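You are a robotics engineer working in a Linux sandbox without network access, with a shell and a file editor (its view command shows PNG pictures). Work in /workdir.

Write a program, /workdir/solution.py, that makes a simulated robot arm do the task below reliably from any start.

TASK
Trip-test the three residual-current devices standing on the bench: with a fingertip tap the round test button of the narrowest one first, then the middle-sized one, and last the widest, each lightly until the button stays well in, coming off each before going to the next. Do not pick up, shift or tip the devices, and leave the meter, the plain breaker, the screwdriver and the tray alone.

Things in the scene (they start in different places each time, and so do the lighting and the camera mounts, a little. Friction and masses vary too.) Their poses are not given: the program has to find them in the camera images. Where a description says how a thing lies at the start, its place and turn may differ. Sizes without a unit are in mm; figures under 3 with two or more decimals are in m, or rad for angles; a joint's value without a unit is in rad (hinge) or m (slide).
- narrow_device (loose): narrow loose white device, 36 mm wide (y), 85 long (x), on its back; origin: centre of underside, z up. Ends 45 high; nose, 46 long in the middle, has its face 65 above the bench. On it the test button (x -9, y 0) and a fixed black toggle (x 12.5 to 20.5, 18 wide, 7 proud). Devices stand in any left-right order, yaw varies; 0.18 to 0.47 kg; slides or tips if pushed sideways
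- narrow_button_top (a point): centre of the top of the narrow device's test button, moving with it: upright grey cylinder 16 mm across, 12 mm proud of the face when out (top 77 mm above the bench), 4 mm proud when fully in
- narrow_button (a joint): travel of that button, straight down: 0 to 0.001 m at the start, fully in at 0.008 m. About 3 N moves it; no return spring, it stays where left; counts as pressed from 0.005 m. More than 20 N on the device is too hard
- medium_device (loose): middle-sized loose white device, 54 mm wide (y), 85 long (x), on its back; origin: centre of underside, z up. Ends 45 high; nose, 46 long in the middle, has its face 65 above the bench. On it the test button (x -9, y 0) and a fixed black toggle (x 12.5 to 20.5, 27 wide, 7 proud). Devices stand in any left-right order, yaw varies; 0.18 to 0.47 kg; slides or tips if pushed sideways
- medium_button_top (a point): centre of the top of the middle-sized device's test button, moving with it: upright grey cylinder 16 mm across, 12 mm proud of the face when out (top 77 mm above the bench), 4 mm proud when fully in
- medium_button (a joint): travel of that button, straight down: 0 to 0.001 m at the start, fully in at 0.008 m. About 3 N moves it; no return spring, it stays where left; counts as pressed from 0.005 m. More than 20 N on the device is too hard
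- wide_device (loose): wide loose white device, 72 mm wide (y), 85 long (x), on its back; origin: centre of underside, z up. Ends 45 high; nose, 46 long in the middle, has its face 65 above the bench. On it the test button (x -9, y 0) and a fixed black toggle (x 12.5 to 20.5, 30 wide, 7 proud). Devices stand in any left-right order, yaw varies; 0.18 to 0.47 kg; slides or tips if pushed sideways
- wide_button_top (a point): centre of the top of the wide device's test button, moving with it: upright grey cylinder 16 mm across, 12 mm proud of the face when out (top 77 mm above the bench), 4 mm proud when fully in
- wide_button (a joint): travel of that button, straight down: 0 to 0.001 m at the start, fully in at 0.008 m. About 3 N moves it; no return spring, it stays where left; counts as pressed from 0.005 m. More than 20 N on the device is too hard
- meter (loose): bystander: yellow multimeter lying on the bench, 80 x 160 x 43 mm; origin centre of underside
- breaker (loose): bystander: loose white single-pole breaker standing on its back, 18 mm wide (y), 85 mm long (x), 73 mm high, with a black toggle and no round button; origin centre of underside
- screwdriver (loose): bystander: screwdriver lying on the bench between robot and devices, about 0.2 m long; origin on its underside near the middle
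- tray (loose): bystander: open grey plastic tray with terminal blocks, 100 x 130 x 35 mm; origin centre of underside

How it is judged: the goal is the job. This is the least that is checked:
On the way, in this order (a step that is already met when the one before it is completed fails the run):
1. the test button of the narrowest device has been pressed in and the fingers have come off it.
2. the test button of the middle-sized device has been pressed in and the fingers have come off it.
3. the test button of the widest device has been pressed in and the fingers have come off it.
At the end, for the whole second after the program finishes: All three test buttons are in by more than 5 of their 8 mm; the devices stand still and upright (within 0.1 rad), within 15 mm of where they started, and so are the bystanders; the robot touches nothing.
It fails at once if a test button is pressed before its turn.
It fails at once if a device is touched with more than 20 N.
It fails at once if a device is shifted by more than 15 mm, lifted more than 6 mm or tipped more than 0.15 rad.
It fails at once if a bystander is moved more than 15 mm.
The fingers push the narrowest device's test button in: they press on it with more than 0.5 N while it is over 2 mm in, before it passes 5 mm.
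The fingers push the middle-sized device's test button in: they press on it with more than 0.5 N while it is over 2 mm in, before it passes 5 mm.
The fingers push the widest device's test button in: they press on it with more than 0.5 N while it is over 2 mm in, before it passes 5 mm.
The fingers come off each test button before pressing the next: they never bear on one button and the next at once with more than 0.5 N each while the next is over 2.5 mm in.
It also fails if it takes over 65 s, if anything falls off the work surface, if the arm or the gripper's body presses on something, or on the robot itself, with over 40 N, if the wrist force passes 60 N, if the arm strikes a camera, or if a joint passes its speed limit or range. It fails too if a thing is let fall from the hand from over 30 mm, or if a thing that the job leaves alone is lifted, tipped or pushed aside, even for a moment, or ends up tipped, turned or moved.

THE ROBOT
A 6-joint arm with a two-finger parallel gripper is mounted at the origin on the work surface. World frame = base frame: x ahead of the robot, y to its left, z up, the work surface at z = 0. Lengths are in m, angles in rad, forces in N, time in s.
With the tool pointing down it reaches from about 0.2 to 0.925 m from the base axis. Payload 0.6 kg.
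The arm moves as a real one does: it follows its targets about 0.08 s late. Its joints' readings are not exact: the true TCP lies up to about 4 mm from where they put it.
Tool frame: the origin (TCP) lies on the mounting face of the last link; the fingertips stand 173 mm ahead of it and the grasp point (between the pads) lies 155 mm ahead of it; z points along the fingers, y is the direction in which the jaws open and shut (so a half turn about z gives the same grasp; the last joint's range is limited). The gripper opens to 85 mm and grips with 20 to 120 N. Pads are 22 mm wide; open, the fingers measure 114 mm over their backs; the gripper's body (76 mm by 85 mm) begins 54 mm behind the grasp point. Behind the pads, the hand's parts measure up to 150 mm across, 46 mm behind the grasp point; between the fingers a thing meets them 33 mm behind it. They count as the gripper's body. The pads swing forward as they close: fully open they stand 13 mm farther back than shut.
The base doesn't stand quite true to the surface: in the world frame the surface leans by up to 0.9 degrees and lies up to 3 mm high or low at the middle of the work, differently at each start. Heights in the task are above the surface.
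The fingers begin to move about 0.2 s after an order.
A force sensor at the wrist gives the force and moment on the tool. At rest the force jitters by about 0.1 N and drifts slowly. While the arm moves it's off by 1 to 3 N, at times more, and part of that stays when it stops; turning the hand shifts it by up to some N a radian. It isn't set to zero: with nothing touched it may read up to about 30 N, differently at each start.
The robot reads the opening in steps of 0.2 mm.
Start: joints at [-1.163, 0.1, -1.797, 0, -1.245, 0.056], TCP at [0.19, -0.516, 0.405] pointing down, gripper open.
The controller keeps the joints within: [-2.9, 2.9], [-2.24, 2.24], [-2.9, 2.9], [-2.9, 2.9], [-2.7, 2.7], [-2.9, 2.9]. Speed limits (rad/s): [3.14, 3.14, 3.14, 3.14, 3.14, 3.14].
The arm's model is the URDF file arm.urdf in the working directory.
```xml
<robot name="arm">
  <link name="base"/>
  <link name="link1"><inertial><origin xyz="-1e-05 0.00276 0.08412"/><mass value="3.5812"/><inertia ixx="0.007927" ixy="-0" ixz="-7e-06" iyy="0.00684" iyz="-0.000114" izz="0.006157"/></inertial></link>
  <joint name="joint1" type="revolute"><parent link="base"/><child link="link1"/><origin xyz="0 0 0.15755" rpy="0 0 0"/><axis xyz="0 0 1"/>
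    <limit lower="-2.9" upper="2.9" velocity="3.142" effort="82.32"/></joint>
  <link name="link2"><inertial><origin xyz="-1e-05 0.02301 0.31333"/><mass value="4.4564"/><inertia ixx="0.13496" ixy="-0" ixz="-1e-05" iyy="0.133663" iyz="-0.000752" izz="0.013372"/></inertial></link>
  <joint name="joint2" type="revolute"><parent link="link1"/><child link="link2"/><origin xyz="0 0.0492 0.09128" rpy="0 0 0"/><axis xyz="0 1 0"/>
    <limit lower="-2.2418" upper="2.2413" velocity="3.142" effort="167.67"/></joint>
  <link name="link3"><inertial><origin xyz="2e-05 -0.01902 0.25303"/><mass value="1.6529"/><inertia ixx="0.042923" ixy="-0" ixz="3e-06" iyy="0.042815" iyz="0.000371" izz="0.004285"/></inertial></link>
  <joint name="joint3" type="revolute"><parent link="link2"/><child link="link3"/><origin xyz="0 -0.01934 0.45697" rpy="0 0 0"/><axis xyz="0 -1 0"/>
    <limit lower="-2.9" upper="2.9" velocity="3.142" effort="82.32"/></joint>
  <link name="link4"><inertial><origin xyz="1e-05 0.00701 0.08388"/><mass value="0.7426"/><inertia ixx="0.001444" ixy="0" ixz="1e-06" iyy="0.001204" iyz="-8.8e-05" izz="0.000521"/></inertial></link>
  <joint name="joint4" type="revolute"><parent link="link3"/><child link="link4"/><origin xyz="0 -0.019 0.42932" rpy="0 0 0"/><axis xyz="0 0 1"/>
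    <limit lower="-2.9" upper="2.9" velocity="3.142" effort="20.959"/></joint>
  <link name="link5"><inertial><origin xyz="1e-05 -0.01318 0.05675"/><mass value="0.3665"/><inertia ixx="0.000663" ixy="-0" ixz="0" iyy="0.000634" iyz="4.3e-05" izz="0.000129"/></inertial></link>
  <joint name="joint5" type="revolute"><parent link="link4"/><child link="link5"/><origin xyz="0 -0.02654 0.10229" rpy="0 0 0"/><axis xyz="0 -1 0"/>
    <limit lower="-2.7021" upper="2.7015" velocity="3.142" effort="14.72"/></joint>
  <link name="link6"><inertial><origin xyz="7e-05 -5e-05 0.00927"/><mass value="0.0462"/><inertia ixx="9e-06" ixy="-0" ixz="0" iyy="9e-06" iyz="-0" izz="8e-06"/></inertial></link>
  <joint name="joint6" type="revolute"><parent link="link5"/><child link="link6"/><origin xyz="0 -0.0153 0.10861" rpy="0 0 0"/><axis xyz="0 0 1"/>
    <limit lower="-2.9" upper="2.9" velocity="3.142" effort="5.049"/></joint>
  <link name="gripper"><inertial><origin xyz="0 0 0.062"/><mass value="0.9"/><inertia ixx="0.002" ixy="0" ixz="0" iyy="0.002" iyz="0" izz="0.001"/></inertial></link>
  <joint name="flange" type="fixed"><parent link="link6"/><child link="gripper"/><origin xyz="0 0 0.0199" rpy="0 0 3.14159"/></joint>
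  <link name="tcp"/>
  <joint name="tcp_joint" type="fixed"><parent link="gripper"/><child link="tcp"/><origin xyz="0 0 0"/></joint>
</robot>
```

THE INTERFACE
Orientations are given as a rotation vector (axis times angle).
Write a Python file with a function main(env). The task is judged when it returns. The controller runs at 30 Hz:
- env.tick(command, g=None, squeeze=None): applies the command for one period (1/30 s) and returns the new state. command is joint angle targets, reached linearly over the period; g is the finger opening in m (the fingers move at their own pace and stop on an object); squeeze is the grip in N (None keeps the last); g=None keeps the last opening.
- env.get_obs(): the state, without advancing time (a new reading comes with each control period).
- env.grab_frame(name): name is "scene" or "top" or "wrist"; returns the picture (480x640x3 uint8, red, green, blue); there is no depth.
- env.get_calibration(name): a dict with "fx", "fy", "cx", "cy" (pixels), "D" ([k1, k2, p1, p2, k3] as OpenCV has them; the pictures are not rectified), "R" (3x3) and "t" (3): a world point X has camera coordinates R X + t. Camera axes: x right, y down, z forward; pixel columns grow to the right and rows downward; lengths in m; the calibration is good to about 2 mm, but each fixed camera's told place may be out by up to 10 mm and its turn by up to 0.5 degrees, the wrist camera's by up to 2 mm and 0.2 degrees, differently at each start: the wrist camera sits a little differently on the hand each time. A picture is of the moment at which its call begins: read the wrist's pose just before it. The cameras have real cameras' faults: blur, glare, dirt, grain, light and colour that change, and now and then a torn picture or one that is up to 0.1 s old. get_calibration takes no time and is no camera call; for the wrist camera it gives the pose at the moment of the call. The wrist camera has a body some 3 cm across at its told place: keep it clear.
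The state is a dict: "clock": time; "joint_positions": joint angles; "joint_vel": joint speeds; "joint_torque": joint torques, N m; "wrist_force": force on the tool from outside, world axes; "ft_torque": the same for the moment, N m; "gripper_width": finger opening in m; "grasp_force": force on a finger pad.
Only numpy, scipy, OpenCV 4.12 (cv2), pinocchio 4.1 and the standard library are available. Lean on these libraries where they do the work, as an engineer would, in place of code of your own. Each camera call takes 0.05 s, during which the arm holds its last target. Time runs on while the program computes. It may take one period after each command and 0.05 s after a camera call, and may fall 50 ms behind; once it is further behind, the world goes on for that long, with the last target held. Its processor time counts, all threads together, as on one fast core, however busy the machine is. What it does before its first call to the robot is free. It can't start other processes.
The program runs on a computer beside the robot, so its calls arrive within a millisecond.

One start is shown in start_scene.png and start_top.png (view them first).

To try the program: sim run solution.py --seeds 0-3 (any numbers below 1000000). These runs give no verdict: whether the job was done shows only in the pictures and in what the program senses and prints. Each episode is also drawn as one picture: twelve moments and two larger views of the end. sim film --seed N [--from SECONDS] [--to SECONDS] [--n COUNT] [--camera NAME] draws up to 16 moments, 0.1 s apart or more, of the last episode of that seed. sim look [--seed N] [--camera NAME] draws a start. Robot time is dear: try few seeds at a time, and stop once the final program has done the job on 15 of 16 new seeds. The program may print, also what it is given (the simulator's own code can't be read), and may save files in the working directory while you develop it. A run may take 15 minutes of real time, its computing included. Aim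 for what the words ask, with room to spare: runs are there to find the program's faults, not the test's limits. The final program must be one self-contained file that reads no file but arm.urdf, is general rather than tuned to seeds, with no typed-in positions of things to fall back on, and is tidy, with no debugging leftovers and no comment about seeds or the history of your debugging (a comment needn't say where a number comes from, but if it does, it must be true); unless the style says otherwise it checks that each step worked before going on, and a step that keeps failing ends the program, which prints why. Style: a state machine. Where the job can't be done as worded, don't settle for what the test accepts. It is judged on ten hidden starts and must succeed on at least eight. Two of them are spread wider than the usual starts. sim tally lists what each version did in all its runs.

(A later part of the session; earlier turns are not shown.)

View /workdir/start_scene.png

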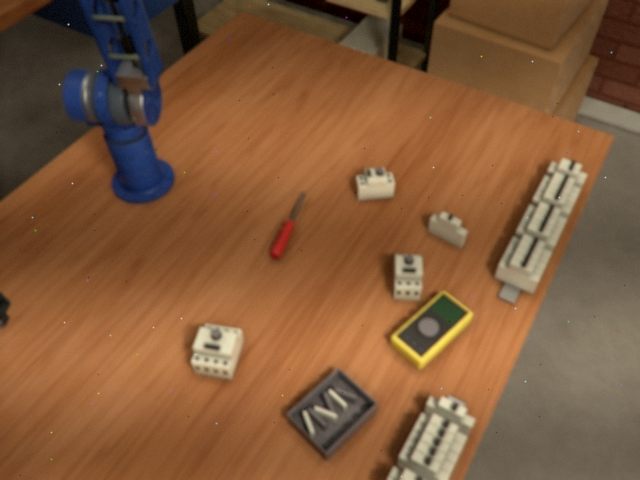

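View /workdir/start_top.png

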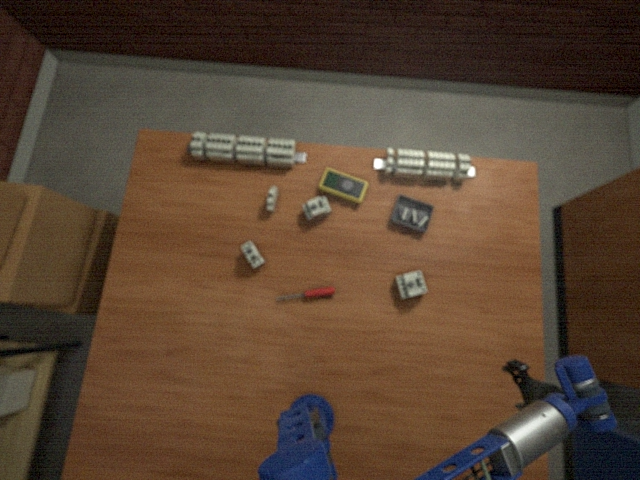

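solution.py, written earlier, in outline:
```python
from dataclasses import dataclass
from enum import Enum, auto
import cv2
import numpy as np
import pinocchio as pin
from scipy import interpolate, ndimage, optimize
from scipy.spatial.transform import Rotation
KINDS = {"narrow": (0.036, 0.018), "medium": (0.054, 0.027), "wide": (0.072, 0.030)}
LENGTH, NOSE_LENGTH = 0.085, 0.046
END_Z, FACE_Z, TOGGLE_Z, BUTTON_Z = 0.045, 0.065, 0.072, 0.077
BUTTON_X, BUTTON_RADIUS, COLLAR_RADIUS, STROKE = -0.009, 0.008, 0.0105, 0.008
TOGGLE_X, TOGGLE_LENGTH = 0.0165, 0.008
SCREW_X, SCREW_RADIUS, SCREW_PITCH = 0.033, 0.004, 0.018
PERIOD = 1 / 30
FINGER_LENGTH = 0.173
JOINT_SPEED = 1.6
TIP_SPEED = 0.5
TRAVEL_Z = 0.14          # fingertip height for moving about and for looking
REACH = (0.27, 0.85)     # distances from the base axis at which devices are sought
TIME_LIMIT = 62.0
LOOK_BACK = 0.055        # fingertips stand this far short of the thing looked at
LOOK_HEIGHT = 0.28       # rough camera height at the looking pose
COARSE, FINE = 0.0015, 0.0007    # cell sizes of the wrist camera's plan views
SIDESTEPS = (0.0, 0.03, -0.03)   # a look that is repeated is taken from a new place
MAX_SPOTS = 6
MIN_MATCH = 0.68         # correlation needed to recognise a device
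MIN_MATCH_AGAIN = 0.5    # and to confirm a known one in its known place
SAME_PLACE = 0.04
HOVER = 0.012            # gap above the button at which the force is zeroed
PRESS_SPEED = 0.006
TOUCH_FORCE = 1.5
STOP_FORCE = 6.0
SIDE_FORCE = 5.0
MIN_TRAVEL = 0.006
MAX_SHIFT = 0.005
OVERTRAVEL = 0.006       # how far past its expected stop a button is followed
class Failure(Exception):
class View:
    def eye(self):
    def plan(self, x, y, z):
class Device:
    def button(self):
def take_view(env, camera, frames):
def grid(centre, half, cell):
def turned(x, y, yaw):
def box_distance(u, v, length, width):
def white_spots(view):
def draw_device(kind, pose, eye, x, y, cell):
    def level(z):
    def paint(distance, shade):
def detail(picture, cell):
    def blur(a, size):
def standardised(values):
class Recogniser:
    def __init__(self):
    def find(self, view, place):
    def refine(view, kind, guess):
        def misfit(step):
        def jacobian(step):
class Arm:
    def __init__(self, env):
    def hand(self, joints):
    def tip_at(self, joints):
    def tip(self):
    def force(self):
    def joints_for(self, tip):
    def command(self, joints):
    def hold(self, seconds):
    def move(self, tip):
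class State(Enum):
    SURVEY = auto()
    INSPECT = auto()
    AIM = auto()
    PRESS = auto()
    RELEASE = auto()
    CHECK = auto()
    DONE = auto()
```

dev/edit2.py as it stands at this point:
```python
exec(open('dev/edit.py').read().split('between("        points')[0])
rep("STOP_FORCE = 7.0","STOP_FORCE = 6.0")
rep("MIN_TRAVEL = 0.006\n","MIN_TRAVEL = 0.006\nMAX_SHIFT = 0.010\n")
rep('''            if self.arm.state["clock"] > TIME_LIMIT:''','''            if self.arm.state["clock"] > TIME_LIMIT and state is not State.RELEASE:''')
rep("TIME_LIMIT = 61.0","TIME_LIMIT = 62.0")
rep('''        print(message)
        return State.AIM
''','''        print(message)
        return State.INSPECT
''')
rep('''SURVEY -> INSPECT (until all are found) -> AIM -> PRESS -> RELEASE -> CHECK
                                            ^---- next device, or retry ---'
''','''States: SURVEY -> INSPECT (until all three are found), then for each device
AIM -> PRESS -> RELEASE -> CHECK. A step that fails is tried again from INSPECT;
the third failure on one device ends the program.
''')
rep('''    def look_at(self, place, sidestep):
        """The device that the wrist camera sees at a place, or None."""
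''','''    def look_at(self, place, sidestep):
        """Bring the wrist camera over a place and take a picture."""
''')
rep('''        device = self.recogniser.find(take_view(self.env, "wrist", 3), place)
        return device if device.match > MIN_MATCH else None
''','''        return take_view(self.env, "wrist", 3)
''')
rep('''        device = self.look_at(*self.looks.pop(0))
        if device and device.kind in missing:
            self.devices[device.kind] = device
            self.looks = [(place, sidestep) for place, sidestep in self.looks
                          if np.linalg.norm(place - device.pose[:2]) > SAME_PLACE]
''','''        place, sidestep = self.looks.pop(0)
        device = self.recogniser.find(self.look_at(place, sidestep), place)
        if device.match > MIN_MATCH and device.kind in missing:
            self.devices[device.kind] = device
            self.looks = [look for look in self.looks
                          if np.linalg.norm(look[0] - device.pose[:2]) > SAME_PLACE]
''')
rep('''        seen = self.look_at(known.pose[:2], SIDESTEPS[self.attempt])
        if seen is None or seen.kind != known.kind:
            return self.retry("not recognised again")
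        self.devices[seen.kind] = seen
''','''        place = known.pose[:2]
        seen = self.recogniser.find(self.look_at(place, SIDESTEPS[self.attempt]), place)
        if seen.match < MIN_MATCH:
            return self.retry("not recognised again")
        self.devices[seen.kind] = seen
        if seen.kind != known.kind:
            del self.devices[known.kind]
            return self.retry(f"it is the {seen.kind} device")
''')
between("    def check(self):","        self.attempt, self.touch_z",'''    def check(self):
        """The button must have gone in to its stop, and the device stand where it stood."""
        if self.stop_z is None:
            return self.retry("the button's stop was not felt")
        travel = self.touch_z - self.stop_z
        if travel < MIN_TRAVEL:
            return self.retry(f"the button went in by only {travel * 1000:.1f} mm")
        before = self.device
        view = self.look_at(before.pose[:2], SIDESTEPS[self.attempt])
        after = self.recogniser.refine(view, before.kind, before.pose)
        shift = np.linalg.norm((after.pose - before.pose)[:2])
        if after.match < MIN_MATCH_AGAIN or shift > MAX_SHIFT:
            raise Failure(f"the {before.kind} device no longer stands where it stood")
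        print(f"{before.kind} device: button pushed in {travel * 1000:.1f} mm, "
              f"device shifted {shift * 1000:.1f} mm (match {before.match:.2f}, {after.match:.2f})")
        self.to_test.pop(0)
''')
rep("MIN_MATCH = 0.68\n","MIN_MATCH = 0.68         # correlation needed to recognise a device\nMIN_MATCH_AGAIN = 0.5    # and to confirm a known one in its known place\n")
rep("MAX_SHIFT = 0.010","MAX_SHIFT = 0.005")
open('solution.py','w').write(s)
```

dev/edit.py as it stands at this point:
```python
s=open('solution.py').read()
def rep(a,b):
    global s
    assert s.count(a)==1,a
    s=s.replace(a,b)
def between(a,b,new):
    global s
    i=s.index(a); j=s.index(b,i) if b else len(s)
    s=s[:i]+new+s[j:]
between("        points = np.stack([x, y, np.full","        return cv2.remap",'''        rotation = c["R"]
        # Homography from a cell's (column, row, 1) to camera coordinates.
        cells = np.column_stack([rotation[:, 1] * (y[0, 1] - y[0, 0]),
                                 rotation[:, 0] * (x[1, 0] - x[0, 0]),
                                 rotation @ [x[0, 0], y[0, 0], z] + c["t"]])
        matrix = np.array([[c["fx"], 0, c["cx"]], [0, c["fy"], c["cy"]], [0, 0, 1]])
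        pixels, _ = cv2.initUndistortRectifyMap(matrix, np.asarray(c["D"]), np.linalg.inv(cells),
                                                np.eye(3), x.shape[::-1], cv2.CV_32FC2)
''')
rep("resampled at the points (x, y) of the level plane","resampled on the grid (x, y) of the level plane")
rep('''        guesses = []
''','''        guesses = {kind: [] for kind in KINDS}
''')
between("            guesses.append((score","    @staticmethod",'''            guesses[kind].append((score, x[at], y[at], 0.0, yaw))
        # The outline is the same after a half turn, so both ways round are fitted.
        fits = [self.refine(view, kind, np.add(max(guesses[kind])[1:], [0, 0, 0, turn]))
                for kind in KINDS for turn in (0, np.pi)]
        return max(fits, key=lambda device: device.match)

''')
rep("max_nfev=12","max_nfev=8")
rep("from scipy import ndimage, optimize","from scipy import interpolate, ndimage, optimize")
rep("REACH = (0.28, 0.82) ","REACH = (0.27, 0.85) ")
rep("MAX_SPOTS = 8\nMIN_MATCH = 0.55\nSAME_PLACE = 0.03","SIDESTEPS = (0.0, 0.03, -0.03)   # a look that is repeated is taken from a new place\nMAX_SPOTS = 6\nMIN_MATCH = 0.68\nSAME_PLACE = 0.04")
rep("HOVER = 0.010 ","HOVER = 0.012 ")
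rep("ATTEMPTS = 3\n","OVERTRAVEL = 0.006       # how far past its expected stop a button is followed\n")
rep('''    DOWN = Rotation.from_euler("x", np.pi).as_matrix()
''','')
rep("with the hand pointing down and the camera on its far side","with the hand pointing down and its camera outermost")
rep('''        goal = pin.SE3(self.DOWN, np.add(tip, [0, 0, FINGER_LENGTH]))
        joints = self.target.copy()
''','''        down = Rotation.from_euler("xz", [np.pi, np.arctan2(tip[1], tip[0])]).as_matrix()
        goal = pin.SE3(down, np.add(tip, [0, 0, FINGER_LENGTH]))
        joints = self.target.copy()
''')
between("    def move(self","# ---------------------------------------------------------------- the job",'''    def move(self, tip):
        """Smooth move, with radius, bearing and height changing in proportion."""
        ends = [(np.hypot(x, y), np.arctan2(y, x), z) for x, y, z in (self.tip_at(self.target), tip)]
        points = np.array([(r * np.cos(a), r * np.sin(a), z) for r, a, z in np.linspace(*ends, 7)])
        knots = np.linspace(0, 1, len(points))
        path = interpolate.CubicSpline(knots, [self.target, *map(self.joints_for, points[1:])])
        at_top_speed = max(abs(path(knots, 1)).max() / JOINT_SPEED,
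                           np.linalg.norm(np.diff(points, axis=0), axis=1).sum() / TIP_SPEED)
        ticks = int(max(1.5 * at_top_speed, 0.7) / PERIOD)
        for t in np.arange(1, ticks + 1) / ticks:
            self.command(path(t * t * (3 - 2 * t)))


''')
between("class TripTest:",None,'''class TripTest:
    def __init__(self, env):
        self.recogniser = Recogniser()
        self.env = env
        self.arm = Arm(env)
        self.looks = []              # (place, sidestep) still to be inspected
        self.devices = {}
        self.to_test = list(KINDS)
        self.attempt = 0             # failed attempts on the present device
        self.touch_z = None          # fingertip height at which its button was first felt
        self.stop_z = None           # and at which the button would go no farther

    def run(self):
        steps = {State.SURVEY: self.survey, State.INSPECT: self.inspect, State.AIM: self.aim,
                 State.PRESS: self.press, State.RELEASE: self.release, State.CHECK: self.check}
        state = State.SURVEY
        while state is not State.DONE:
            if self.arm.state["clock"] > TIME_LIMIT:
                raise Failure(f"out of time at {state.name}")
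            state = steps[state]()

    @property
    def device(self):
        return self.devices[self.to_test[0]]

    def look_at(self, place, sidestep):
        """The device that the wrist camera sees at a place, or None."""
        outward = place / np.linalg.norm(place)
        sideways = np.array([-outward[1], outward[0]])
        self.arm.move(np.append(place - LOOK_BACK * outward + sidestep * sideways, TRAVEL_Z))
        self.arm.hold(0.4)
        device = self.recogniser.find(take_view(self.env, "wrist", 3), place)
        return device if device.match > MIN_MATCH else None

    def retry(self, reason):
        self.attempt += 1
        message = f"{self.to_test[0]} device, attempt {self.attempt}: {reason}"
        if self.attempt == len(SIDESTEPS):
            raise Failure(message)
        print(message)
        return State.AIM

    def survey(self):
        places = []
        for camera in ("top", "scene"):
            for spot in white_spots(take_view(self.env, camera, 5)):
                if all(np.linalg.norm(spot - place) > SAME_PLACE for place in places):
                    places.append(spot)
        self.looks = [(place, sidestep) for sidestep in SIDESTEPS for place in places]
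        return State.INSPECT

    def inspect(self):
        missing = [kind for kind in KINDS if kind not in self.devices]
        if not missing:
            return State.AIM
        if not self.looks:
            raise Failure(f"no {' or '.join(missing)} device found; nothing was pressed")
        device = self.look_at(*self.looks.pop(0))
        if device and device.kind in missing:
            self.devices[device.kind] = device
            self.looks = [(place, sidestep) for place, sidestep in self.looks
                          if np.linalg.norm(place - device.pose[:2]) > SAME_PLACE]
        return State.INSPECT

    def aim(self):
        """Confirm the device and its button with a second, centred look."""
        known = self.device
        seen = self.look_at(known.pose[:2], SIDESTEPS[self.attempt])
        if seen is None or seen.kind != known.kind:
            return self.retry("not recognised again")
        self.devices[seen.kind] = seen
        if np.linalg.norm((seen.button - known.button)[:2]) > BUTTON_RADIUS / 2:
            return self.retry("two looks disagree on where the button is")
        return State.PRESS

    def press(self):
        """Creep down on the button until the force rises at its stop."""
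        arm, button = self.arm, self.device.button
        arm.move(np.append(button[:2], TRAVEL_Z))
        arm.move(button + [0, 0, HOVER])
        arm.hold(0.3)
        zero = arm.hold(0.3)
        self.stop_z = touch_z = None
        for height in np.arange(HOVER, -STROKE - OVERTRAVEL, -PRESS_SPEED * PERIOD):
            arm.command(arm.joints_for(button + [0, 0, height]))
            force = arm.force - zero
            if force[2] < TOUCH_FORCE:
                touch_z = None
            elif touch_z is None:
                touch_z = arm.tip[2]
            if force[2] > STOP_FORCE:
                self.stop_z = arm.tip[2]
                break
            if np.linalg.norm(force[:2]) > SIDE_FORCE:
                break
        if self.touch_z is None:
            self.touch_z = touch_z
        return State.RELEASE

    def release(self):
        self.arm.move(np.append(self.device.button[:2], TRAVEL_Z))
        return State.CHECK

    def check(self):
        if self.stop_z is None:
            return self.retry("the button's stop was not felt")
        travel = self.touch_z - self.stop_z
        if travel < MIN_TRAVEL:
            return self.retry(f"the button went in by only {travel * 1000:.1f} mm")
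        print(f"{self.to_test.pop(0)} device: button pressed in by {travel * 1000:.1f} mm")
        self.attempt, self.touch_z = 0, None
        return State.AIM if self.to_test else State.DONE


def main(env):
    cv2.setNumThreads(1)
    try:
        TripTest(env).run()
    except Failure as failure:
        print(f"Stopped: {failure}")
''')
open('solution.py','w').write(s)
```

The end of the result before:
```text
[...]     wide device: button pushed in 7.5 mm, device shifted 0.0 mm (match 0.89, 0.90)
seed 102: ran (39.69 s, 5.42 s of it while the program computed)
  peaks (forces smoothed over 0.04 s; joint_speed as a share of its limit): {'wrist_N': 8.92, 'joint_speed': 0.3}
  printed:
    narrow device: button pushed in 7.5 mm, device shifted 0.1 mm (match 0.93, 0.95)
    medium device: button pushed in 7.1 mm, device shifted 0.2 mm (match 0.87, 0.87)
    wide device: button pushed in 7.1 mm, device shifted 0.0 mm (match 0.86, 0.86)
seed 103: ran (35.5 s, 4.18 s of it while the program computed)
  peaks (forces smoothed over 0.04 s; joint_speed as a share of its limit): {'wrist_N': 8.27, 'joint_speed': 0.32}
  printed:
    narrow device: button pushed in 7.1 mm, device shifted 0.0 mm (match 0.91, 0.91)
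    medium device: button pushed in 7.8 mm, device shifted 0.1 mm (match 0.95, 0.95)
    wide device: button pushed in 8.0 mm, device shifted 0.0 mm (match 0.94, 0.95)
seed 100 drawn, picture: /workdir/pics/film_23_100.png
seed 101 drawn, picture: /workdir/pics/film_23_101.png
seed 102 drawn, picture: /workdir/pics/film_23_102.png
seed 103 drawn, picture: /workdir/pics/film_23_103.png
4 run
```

```bash
cd /workdir; sim run solution.py --seeds 104-109 | grep -v drawn; cat solution.py | sed -n '/the job$/,$p'
```

View /workdir/pics/film_23_102.png

```text
seed 104: ran (37.08 s, 4.22 s of it while the program computed)
  peaks (forces smoothed over 0.04 s; joint_speed as a share of its limit): {'wrist_N': 7.65, 'joint_speed': 0.33}
  printed:
    narrow device: button pushed in 7.9 mm, device shifted 0.0 mm (match 0.94, 0.95)
    medium device: button pushed in 7.6 mm, device shifted 0.0 mm (match 0.90, 0.90)
    wide device: button pushed in 7.7 mm, device shifted 0.1 mm (match 0.89, 0.89)
seed 105: ran (36.44 s, 4.46 s of it while the program computed)
  peaks (forces smoothed over 0.04 s; joint_speed as a share of its limit): {'wrist_N': 7.84, 'joint_speed': 0.33}
  printed:
    narrow device: button pushed in 7.8 mm, device shifted 0.1 mm (match 0.90, 0.90)
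    medium device: button pushed in 7.7 mm, device shifted 0.1 mm (match 0.87, 0.87)
    wide device: button pushed in 7.5 mm, device shifted 0.1 mm (match 0.92, 0.93)
seed 106: ran (38.22 s, 4.33 s of it while the program computed)
  peaks (forces smoothed over 0.04 s; joint_speed as a share of its limit): {'wrist_N': 7.55, 'joint_speed': 0.31}
  printed:
    narrow device: button pushed in 7.9 mm, device shifted 0.0 mm (match 0.92, 0.93)
    medium device: button pushed in 7.8 mm, device shifted 0.2 mm (match 0.91, 0.92)
    wide device: button pushed in 8.0 mm, device shifted 0.1 mm (match 0.93, 0.94)
seed 107: ran (35.47 s, 4.58 s of it while the program computed)
  peaks (forces smoothed over 0.04 s; joint_speed as a share of its limit): {'wrist_N': 8.5, 'joint_speed': 0.31}
  printed:
    narrow device: button pushed in 7.9 mm, device shifted 0.0 mm (match 0.96, 0.96)
    medium device: button pushed in 7.3 mm, device shifted 0.1 mm (match 0.94, 0.94)
    wide device: button pushed in 7.1 mm, device shifted 0.0 mm (match 0.92, 0.93)
seed 108: ran (35.66 s, 4.47 s of it while the program computed)
  peaks (forces smoothed over 0.04 s; joint_speed as a share of its limit): {'wrist_N': 8.91, 'joint_speed': 0.33}
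  printed:
    narrow device: button pushed in 8.0 mm, device shifted 0.0 mm (match 0.90, 0.93)
    medium device: button pushed in 7.1 mm, device shifted 0.1 mm (match 0.85, 0.86)
    wide device: button pushed in 7.9 mm, device shifted 0.0 mm (match 0.91, 0.92)
seed 109: ran (36.2 s, 4.35 s of it while the program computed)
  peaks (forces smoothed over 0.04 s; joint_speed as a share of its limit): {'wrist_N': 7.12, 'joint_speed': 0.28}
  printed:
    narrow device: button pushed in 7.3 mm, device shifted 0.0 mm (match 0.93, 0.93)
    medium device: button pushed in 7.3 mm, device shifted 0.1 mm (match 0.89, 0.90)
    wide device: button pushed in 7.1 mm, device shifted 0.1 mm (match 0.90, 0.91)
6 run
# ---------------------------------------------------------------- the job

class State(Enum):
    SURVEY = auto()
    INSPECT = auto()
    AIM = auto()
    PRESS = auto()
    RELEASE = auto()
    CHECK = auto()
    DONE = auto()


class TripTest:
    def __init__(self, env):
        self.recogniser = Recogniser()
        self.env = env
        self.arm = Arm(env)
        self.looks = []              # (place, sidestep) still to be inspected
        self.devices = {}
        self.to_test = list(KINDS)
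        self.attempt = 0             # failed attempts on the present device
        self.touch_z = None          # fingertip height at which its button was first felt
        self.stop_z = None           # and at which the button would go no farther

    def run(self):
        steps = {State.SURVEY: self.survey, State.INSPECT: self.inspect, State.AIM: self.aim,
                 State.PRESS: self.press, State.RELEASE: self.release, State.CHECK: self.check}
        state = State.SURVEY
        while state is not State.DONE:
            if self.arm.state["clock"] > TIME_LIMIT and state is not State.RELEASE:
                raise Failure(f"out of time at {state.name}")
            state = steps[state]()

    @property
    def device(self):
        return self.devices[self.to_test[0]]

    def look_at(self, place, sidestep):
        """Bring the wrist camera over a place and take a picture."""
        outward = place / np.linalg.norm(place)
        sideways = np.array([-outward[1], outward[0]])
        self.arm.move(np.append(place - LOOK_BACK * outward + sidestep * sideways, TRAVEL_Z))
        self.arm.hold(0.4)
        return take_view(self.env, "wrist", 3)

    def retry(self, reason):
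        self.attempt += 1
        message = f"{self.to_test[0]} device, attempt {self.attempt}: {reason}"
        if self.attempt == len(SIDESTEPS):
            raise Failure(message)
        print(message)
        return State.INSPECT

    def survey(self):
        places = []
        for camera in ("top", "scene"):
            for spot in white_spots(take_view(self.env, camera, 5)):
                if all(np.linalg.norm(spot - place) > SAME_PLACE for place in places):
                    places.append(spot)
        self.looks = [(place, sidestep) for sidestep in SIDESTEPS for place in places]
        return State.INSPECT

    def inspect(self):
        missing = [kind for kind in KINDS if kind not in self.devices]
        if not missing:
            return State.AIM
        if not self.looks:
            raise Failure(f"no {' or '.join(missing)} device found; nothing was pressed")
        place, sidestep = self.looks.pop(0)
        device = self.recogniser.find(self.look_at(place, sidestep), place)
        if device.match > MIN_MATCH and device.kind in missing:
            self.devices[device.kind] = device
            self.looks = [look for look in self.looks
                          if np.linalg.norm(look[0] - device.pose[:2]) > SAME_PLACE]
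        return State.INSPECT

    def aim(self):
        """Confirm the device and its button with a second, centred look."""
        known = self.device
        place = known.pose[:2]
        seen = self.recogniser.find(self.look_at(place, SIDESTEPS[self.attempt]), place)
        if seen.match < MIN_MATCH:
            return self.retry("not recognised again")
        self.devices[seen.kind] = seen
        if seen.kind != known.kind:
            del self.devices[known.kind]
            return self.retry(f"it is the {seen.kind} device")
        if np.linalg.norm((seen.button - known.button)[:2]) > BUTTON_RADIUS / 2:
            return self.retry("two looks disagree on where the button is")
        return State.PRESS

    def press(self):
        """Creep down on the button until the force rises at its stop."""
        arm, button = self.arm, self.device.button
        arm.move(np.append(button[:2], TRAVEL_Z))
        arm.move(button + [0, 0, HOVER])
        arm.hold(0.3)
        zero = arm.hold(0.3)
        self.stop_z = touch_z = None
        for height in np.arange(HOVER, -STROKE - OVERTRAVEL, -PRESS_SPEED * PERIOD):
            arm.command(arm.joints_for(button + [0, 0, height]))
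            force = arm.force - zero
            if force[2] < TOUCH_FORCE:
                touch_z = None
            elif touch_z is None:
                touch_z = arm.tip[2]
            if force[2] > STOP_FORCE:
                self.stop_z = arm.tip[2]
                break
            if np.linalg.norm(force[:2]) > SIDE_FORCE:
                break
        if self.touch_z is None:
            self.touch_z = touch_z
        return State.RELEASE

    def release(self):
        self.arm.move(np.append(self.device.button[:2], TRAVEL_Z))
        return State.CHECK

    def check(self):
        """The button must have gone in to its stop, and the device stand where it stood."""
        if self.stop_z is None:
            return self.retry("the button's stop was not felt")
        travel = self.touch_z - self.stop_z
        if travel < MIN_TRAVEL:
            return self.retry(f"the button went in by only {travel * 1000:.1f} mm")
        before = self.device
        view = self.look_at(before.pose[:2], SIDESTEPS[self.attempt])
        after = self.recogniser.refine(view, before.kind, before.pose)
        shift = np.linalg.norm((after.pose - before.pose)[:2])
        if after.match < MIN_MATCH_AGAIN or shift > MAX_SHIFT:
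            raise Failure(f"the {before.kind} device no longer stands where it stood")
        print(f"{before.kind} device: button pushed in {travel * 1000:.1f} mm, "
              f"device shifted {shift * 1000:.1f} mm (match {before.match:.2f}, {after.match:.2f})")
        self.to_test.pop(0)
        self.attempt, self.touch_z = 0, None
        return State.AIM if self.to_test else State.DONE


def main(env):
    cv2.setNumThreads(1)
    try:
        TripTest(env).run()
    except Failure as failure:
        print(f"Stopped: {failure}")
```

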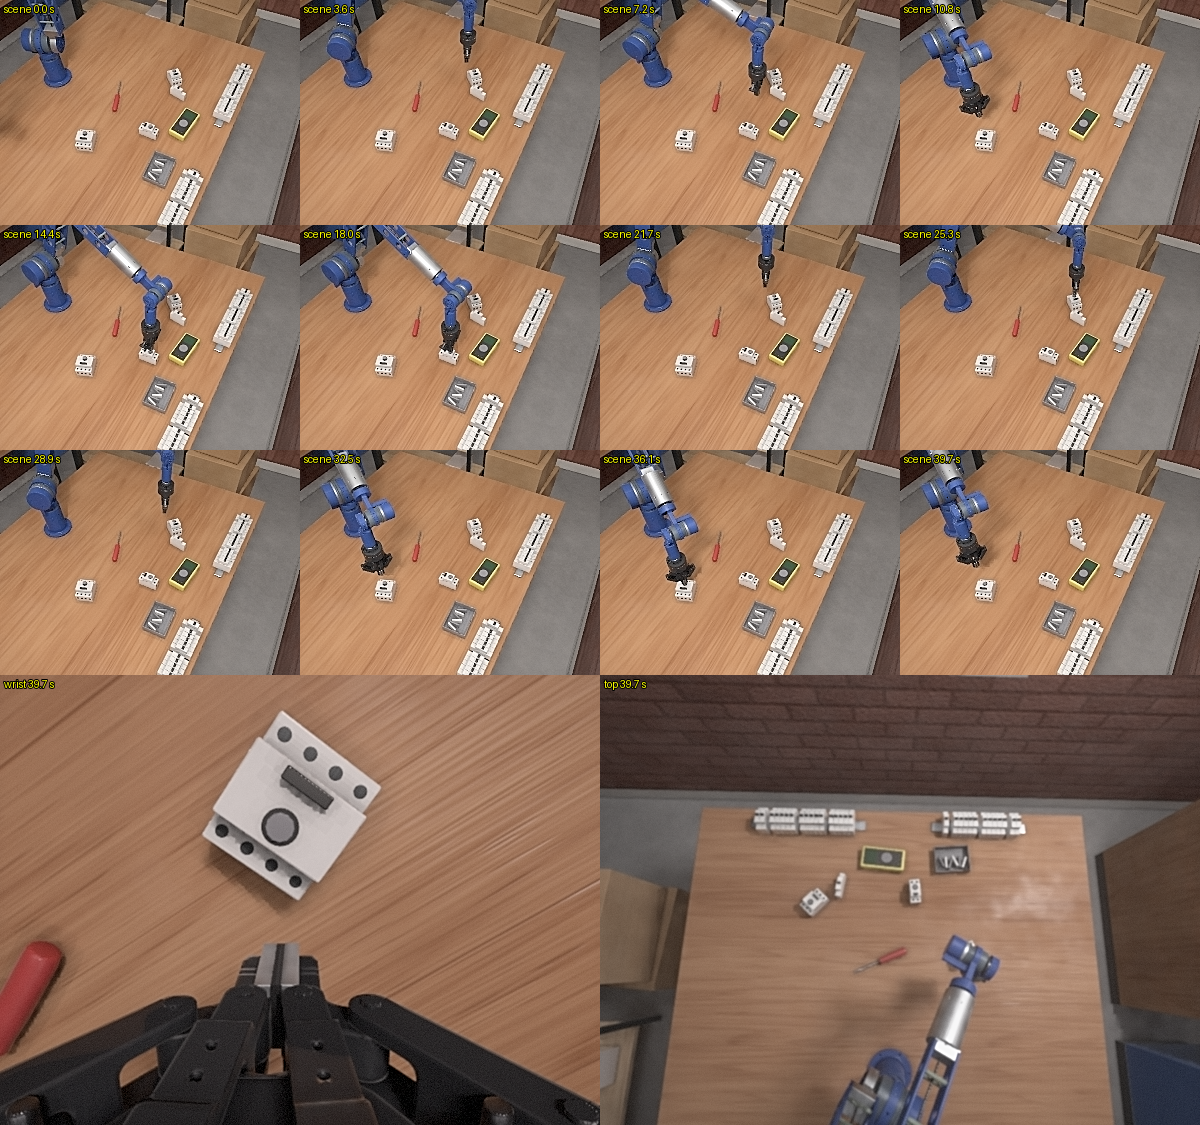

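```bash
cd /workdir; cat > dev/edit3.py <<'E'
exec(open('dev/edit.py').read().split('between("        points')[0])
rep(" device found; nothing was pressed"," device found")
rep(" mm (match {before.match:.2f}, {after.match:.2f})"," mm")
open('solution.py','w').write(s)
E
python3 dev/edit3.py; python3 - <<'E'
from solution import *
class Env:
    q=np.array([-1.163,0.1,-1.797,0,-1.245,0.056]); v=0; m=0
    def get_obs(s): return dict(joint_positions=s.q,clock=0)
    def tick(s,q,g): s.v=max(s.v,abs(q-s.q).max()*30); s.m=np.maximum(s.m,abs(q)); s.q=q; return s.get_obs()
e=Env();a=Arm(e)
for r in (.215,.86,.215,.5):
    for az in (1.4,-1.4,0):
        for z in (.14,.055,.14): a.move(np.array([r*np.cos(az),r*np.sin(az),z]))
print(e.v,e.m)
E
sim run solution.py --seeds 200-207 | grep -v -e drawn -e printed
```

```text
1.6150306116338449 [1.54459638e+00 8.99967932e-01 2.67796638e+00 1.29020740e-11
 1.35712126e+00 1.44599423e-01]
seed 200: ran (35.82 s, 4.2 s of it while the program computed)
  peaks (forces smoothed over 0.04 s; joint_speed as a share of its limit): {'wrist_N': 6.77, 'joint_speed': 0.3}
    narrow device: button pushed in 7.2 mm, device shifted 0.0 mm
    medium device: button pushed in 7.5 mm, device shifted 0.1 mm
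    wide device: button pushed in 7.9 mm, device shifted 0.2 mm
seed 201: ran (35.99 s, 4.51 s of it while the program computed)
  peaks (forces smoothed over 0.04 s; joint_speed as a share of its limit): {'wrist_N': 8.33, 'joint_speed': 0.34}
    narrow device: button pushed in 7.3 mm, device shifted 0.0 mm
    medium device: button pushed in 7.8 mm, device shifted 0.1 mm
    wide device: button pushed in 8.0 mm, device shifted 0.1 mm
seed 202: ran (36.13 s, 4.17 s of it while the program computed)
  peaks (forces smoothed over 0.04 s; joint_speed as a share of its limit): {'wrist_N': 7.86, 'joint_speed': 0.31}
    narrow device: button pushed in 7.7 mm, device shifted 0.1 mm
    medium device: button pushed in 7.5 mm, device shifted 0.1 mm
    wide device: button pushed in 7.6 mm, device shifted 0.1 mm
seed 203: ran (35.36 s, 4.17 s of it while the program computed)
  peaks (forces smoothed over 0.04 s; joint_speed as a share of its limit): {'wrist_N': 7.18, 'joint_speed': 0.31}
    narrow device: button pushed in 7.9 mm, device shifted 0.1 mm
    medium device: button pushed in 7.1 mm, device shifted 0.1 mm
    wide device: button pushed in 7.6 mm, device shifted 0.0 mm
seed 204: ran (36.13 s, 4.22 s of it while the program computed)
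  peaks (forces smoothed over 0.04 s; joint_speed as a share of its limit): {'wrist_N': 7.55, 'joint_speed': 0.3}
    narrow device: button pushed in 7.9 mm, device shifted 0.2 mm
    medium device: button pushed in 7.8 mm, device shifted 0.2 mm
    wide device: button pushed in 7.5 mm, device shifted 0.1 mm
seed 205: ran (36.24 s, 4.16 s of it while the program computed)
  peaks (forces smoothed over 0.04 s; joint_speed as a share of its limit): {'wrist_N': 8.02, 'joint_speed': 0.31}
    narrow device: button pushed in 7.2 mm, device shifted 0.0 mm
    medium device: button pushed in 7.2 mm, device shifted 0.0 mm
    wide device: button pushed in 7.1 mm, device shifted 0.1 mm
seed 206: ran (36.17 s, 4.12 s of it while the program computed)
  peaks (forces smoothed over 0.04 s; joint_speed as a share of its limit): {'wrist_N': 7.22, 'joint_speed': 0.28}
    narrow device: button pushed in 8.0 mm, device shifted 0.2 mm
    medium device: button pushed in 7.2 mm, device shifted 0.1 mm
    wide device: button pushed in 7.5 mm, device shifted 0.2 mm
seed 207: ran (36.34 s, 4.16 s of it while the program computed)
  peaks (forces smoothed over 0.04 s; joint_speed as a share of its limit): {'wrist_N': 8.6, 'joint_speed': 0.3}
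    narrow device: button pushed in 7.5 mm, device shifted 0.0 mm
    medium device: button pushed in 8.0 mm, device shifted 0.1 mm
    wide device: button pushed in 7.7 mm, device shifted 0.0 mm
8 run
```

```bash
cd /workdir; sim run solution.py --seeds 208-215 | grep -v -e drawn -e printed; sim tally; python3 - <<'E'
import cv2,glob,numpy as np
F=sorted(glob.glob('pics/film_*_2[01][0-9].png'),key=lambda f:f[-7:]);print(len(F))
T=[]
for f in F:
    a=cv2.imread(f); T.append(np.hstack([cv2.resize(a[675:1000,130:470],(235,225)),a[:225,60:300]*1,a[450:675,960:1200]]))
T+= [T[0]*0]*(-len(T)%3)
cv2.imwrite('m1.png',np.vstack([np.hstack(T[i:i+3]) for i in range(0,len(T),3)]))
E
```

View /workdir/m1.png

```text
seed 208: ran (38.96 s, 4.74 s of it while the program computed)
  peaks (forces smoothed over 0.04 s; joint_speed as a share of its limit): {'wrist_N': 8.07, 'joint_speed': 0.33}
    narrow device: button pushed in 7.8 mm, device shifted 0.0 mm
    medium device: button pushed in 7.1 mm, device shifted 0.1 mm
    wide device: button pushed in 7.3 mm, device shifted 0.2 mm
seed 209: ran (37.5 s, 4.58 s of it while the program computed)
  peaks (forces smoothed over 0.04 s; joint_speed as a share of its limit): {'wrist_N': 7.98, 'joint_speed': 0.33}
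    narrow device: button pushed in 7.7 mm, device shifted 0.1 mm
    medium device: button pushed in 7.1 mm, device shifted 0.1 mm
    wide device: button pushed in 7.6 mm, device shifted 0.1 mm
seed 210: ran (36.53 s, 4.05 s of it while the program computed)
  peaks (forces smoothed over 0.04 s; joint_speed as a share of its limit): {'wrist_N': 8.04, 'joint_speed': 0.36}
    narrow device: button pushed in 7.2 mm, device shifted 0.0 mm
    medium device: button pushed in 7.3 mm, device shifted 0.2 mm
    wide device: button pushed in 8.0 mm, device shifted 0.1 mm
seed 211: ran (38.21 s, 4.12 s of it while the program computed)
  peaks (forces smoothed over 0.04 s; joint_speed as a share of its limit): {'wrist_N': 8.66, 'joint_speed': 0.37}
    narrow device: button pushed in 7.6 mm, device shifted 0.2 mm
    medium device: button pushed in 7.9 mm, device shifted 0.1 mm
    wide device: button pushed in 7.3 mm, device shifted 0.2 mm
seed 212: ran (36.23 s, 4.35 s of it while the program computed)
  peaks (forces smoothed over 0.04 s; joint_speed as a share of its limit): {'wrist_N': 8.23, 'joint_speed': 0.36}
    narrow device: button pushed in 7.5 mm, device shifted 0.1 mm
    medium device: button pushed in 7.9 mm, device shifted 0.1 mm
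    wide device: button pushed in 7.3 mm, device shifted 0.1 mm
seed 213: ran (36.47 s, 4.35 s of it while the program computed)
  peaks (forces smoothed over 0.04 s; joint_speed as a share of its limit): {'wrist_N': 8.98, 'joint_speed': 0.33}
    narrow device: button pushed in 7.7 mm, device shifted 0.1 mm
    medium device: button pushed in 7.7 mm, device shifted 0.1 mm
    wide device: button pushed in 7.1 mm, device shifted 0.1 mm
seed 214: ran (39.43 s, 5.29 s of it while the program computed)
  peaks (forces smoothed over 0.04 s; joint_speed as a share of its limit): {'wrist_N': 9.42, 'joint_speed': 0.38}
    narrow device: button pushed in 7.4 mm, device shifted 0.0 mm
    medium device: button pushed in 7.5 mm, device shifted 0.0 mm
    wide device: button pushed in 7.4 mm, device shifted 0.0 mm
seed 215: ran (36.66 s, 4.34 s of it while the program computed)
  peaks (forces smoothed over 0.04 s; joint_speed as a share of its limit): {'wrist_N': 7.5, 'joint_speed': 0.31}
    narrow device: button pushed in 7.4 mm, device shifted 0.0 mm
    medium device: button pushed in 7.1 mm, device shifted 0.1 mm
    wide device: button pushed in 7.3 mm, device shifted 0.1 mm
8 run
version 1, probe.py: 1 runs, on seeds 0; peak wrist force 0 N, highest fall 0 mm, largest shift of a thing to be left alone 0 mm
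version 2, probe.py: 12 runs, on seeds 0-11; peak wrist force 0 N, highest fall 0 mm, largest shift of a thing to be left alone 0 mm
version 3, probe.py: 4 runs, on seeds 0,2,7-8; peak wrist force 5 N, highest fall 0 mm, largest shift of a thing to be left alone 0 mm
version 4, probe.py: 2 runs, on seeds 0-1; peak wrist force 8 N, highest fall 0 mm, largest shift of a thing to be left alone 0 mm
version 5, solution.py: 10 runs, on seeds 100-109; peak wrist force 9 N, highest fall 0 mm, largest shift of a thing to be left alone 0 mm
version 6, solution.py as it stands: 16 runs, on seeds 200-215; peak wrist force 9 N, highest fall 0 mm, largest shift of a thing to be left alone 0 mm
16
```

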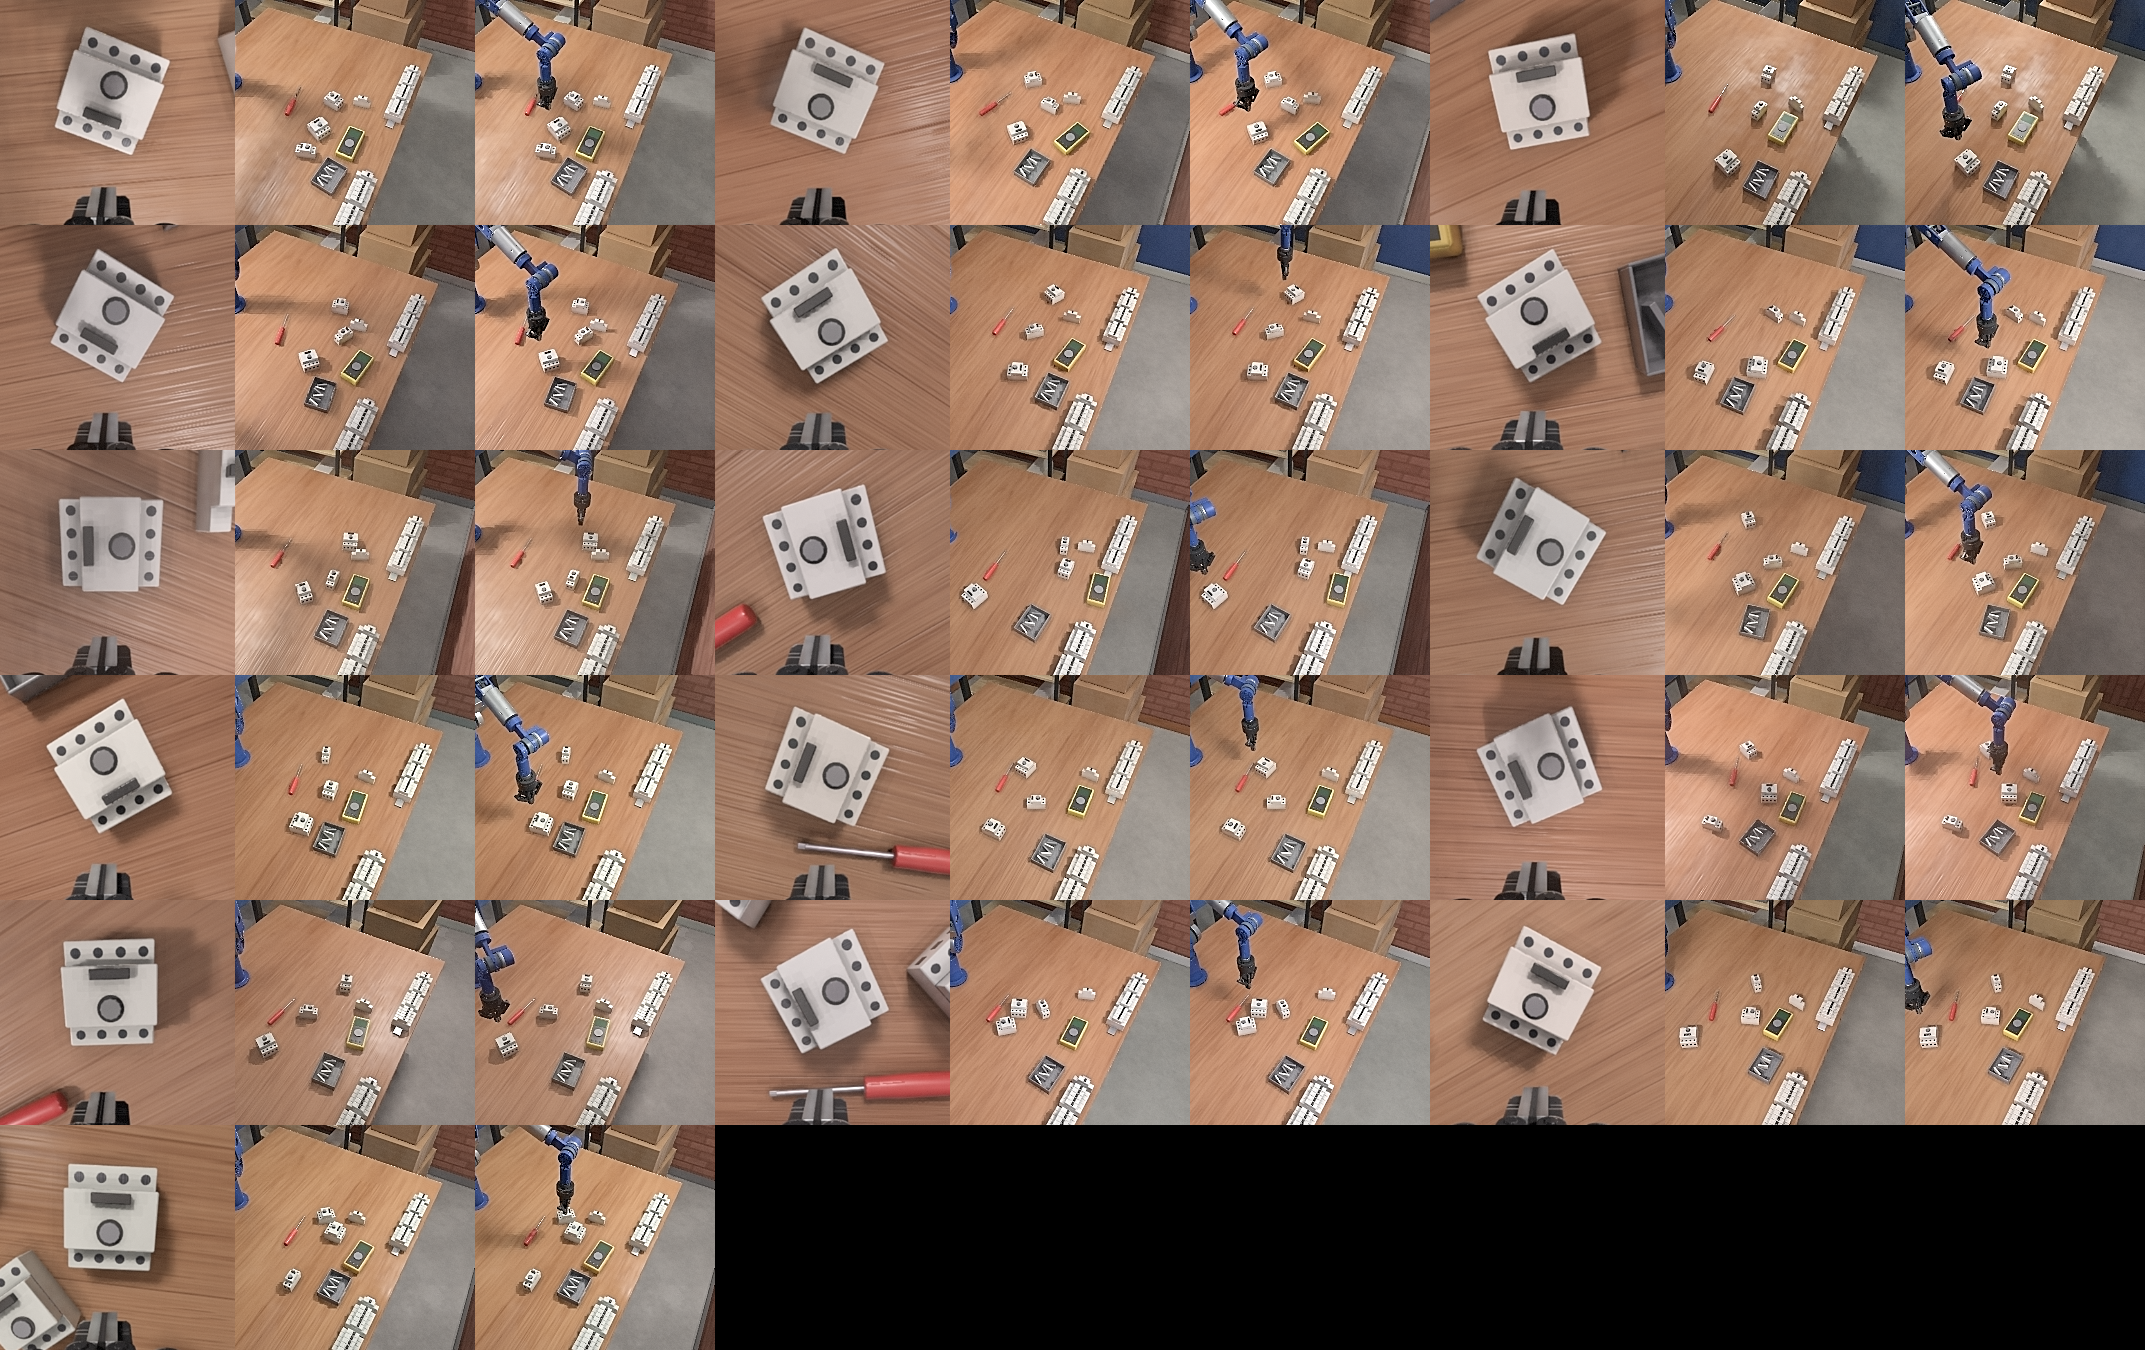

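```bash
cd /workdir; rm -rf dev data probe.py m1.png m2.png __pycache__; ls; sed -n 1,62p solution.py
```

```text
arm.urdf
pics
solution.py
start_scene.png
start_top.png
"""Trip-test three residual-current devices, narrowest first.

The top camera proposes places where something white stands. The wrist camera
looks straight down on them, and a drawing of each device is fitted to its
picture, which gives the device's kind and pose. The shut fingertips then push
each button down until the wrist force shows that it has met its stop.

States: SURVEY -> INSPECT (until all three are found), then for each device
AIM -> PRESS -> RELEASE -> CHECK. A step that fails is tried again from INSPECT;
the third failure on one device ends the program.
"""
from dataclasses import dataclass
from enum import Enum, auto

import cv2
import numpy as np
import pinocchio as pin
from scipy import interpolate, ndimage, optimize
from scipy.spatial.transform import Rotation

# Devices, in the order in which they are tested: name -> (width, toggle width).
KINDS = {"narrow": (0.036, 0.018), "medium": (0.054, 0.027), "wide": (0.072, 0.030)}
LENGTH, NOSE_LENGTH = 0.085, 0.046
END_Z, FACE_Z, TOGGLE_Z, BUTTON_Z = 0.045, 0.065, 0.072, 0.077
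BUTTON_X, BUTTON_RADIUS, COLLAR_RADIUS, STROKE = -0.009, 0.008, 0.0105, 0.008
TOGGLE_X, TOGGLE_LENGTH = 0.0165, 0.008
SCREW_X, SCREW_RADIUS, SCREW_PITCH = 0.033, 0.004, 0.018

# Arm.
PERIOD = 1 / 30
FINGER_LENGTH = 0.173
JOINT_SPEED = 1.6
TIP_SPEED = 0.5
TRAVEL_Z = 0.14          # fingertip height for moving about and for looking
REACH = (0.27, 0.85)     # distances from the base axis at which devices are sought
TIME_LIMIT = 62.0

# Vision.
LOOK_BACK = 0.055        # fingertips stand this far short of the thing looked at
LOOK_HEIGHT = 0.28       # rough camera height at the looking pose
COARSE, FINE = 0.0015, 0.0007    # cell sizes of the wrist camera's plan views
SIDESTEPS = (0.0, 0.03, -0.03)   # a look that is repeated is taken from a new place
MAX_SPOTS = 6
MIN_MATCH = 0.68         # correlation needed to recognise a device
MIN_MATCH_AGAIN = 0.5    # and to confirm a known one in its known place
SAME_PLACE = 0.04

# Pressing.
HOVER = 0.012            # gap above the button at which the force is zeroed
PRESS_SPEED = 0.006
TOUCH_FORCE = 1.5
STOP_FORCE = 6.0
SIDE_FORCE = 5.0
MIN_TRAVEL = 0.006
MAX_SHIFT = 0.005
OVERTRAVEL = 0.006       # how far past its expected stop a button is followed


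class Failure(Exception):
    """The job cannot go on; the message says why."""
```

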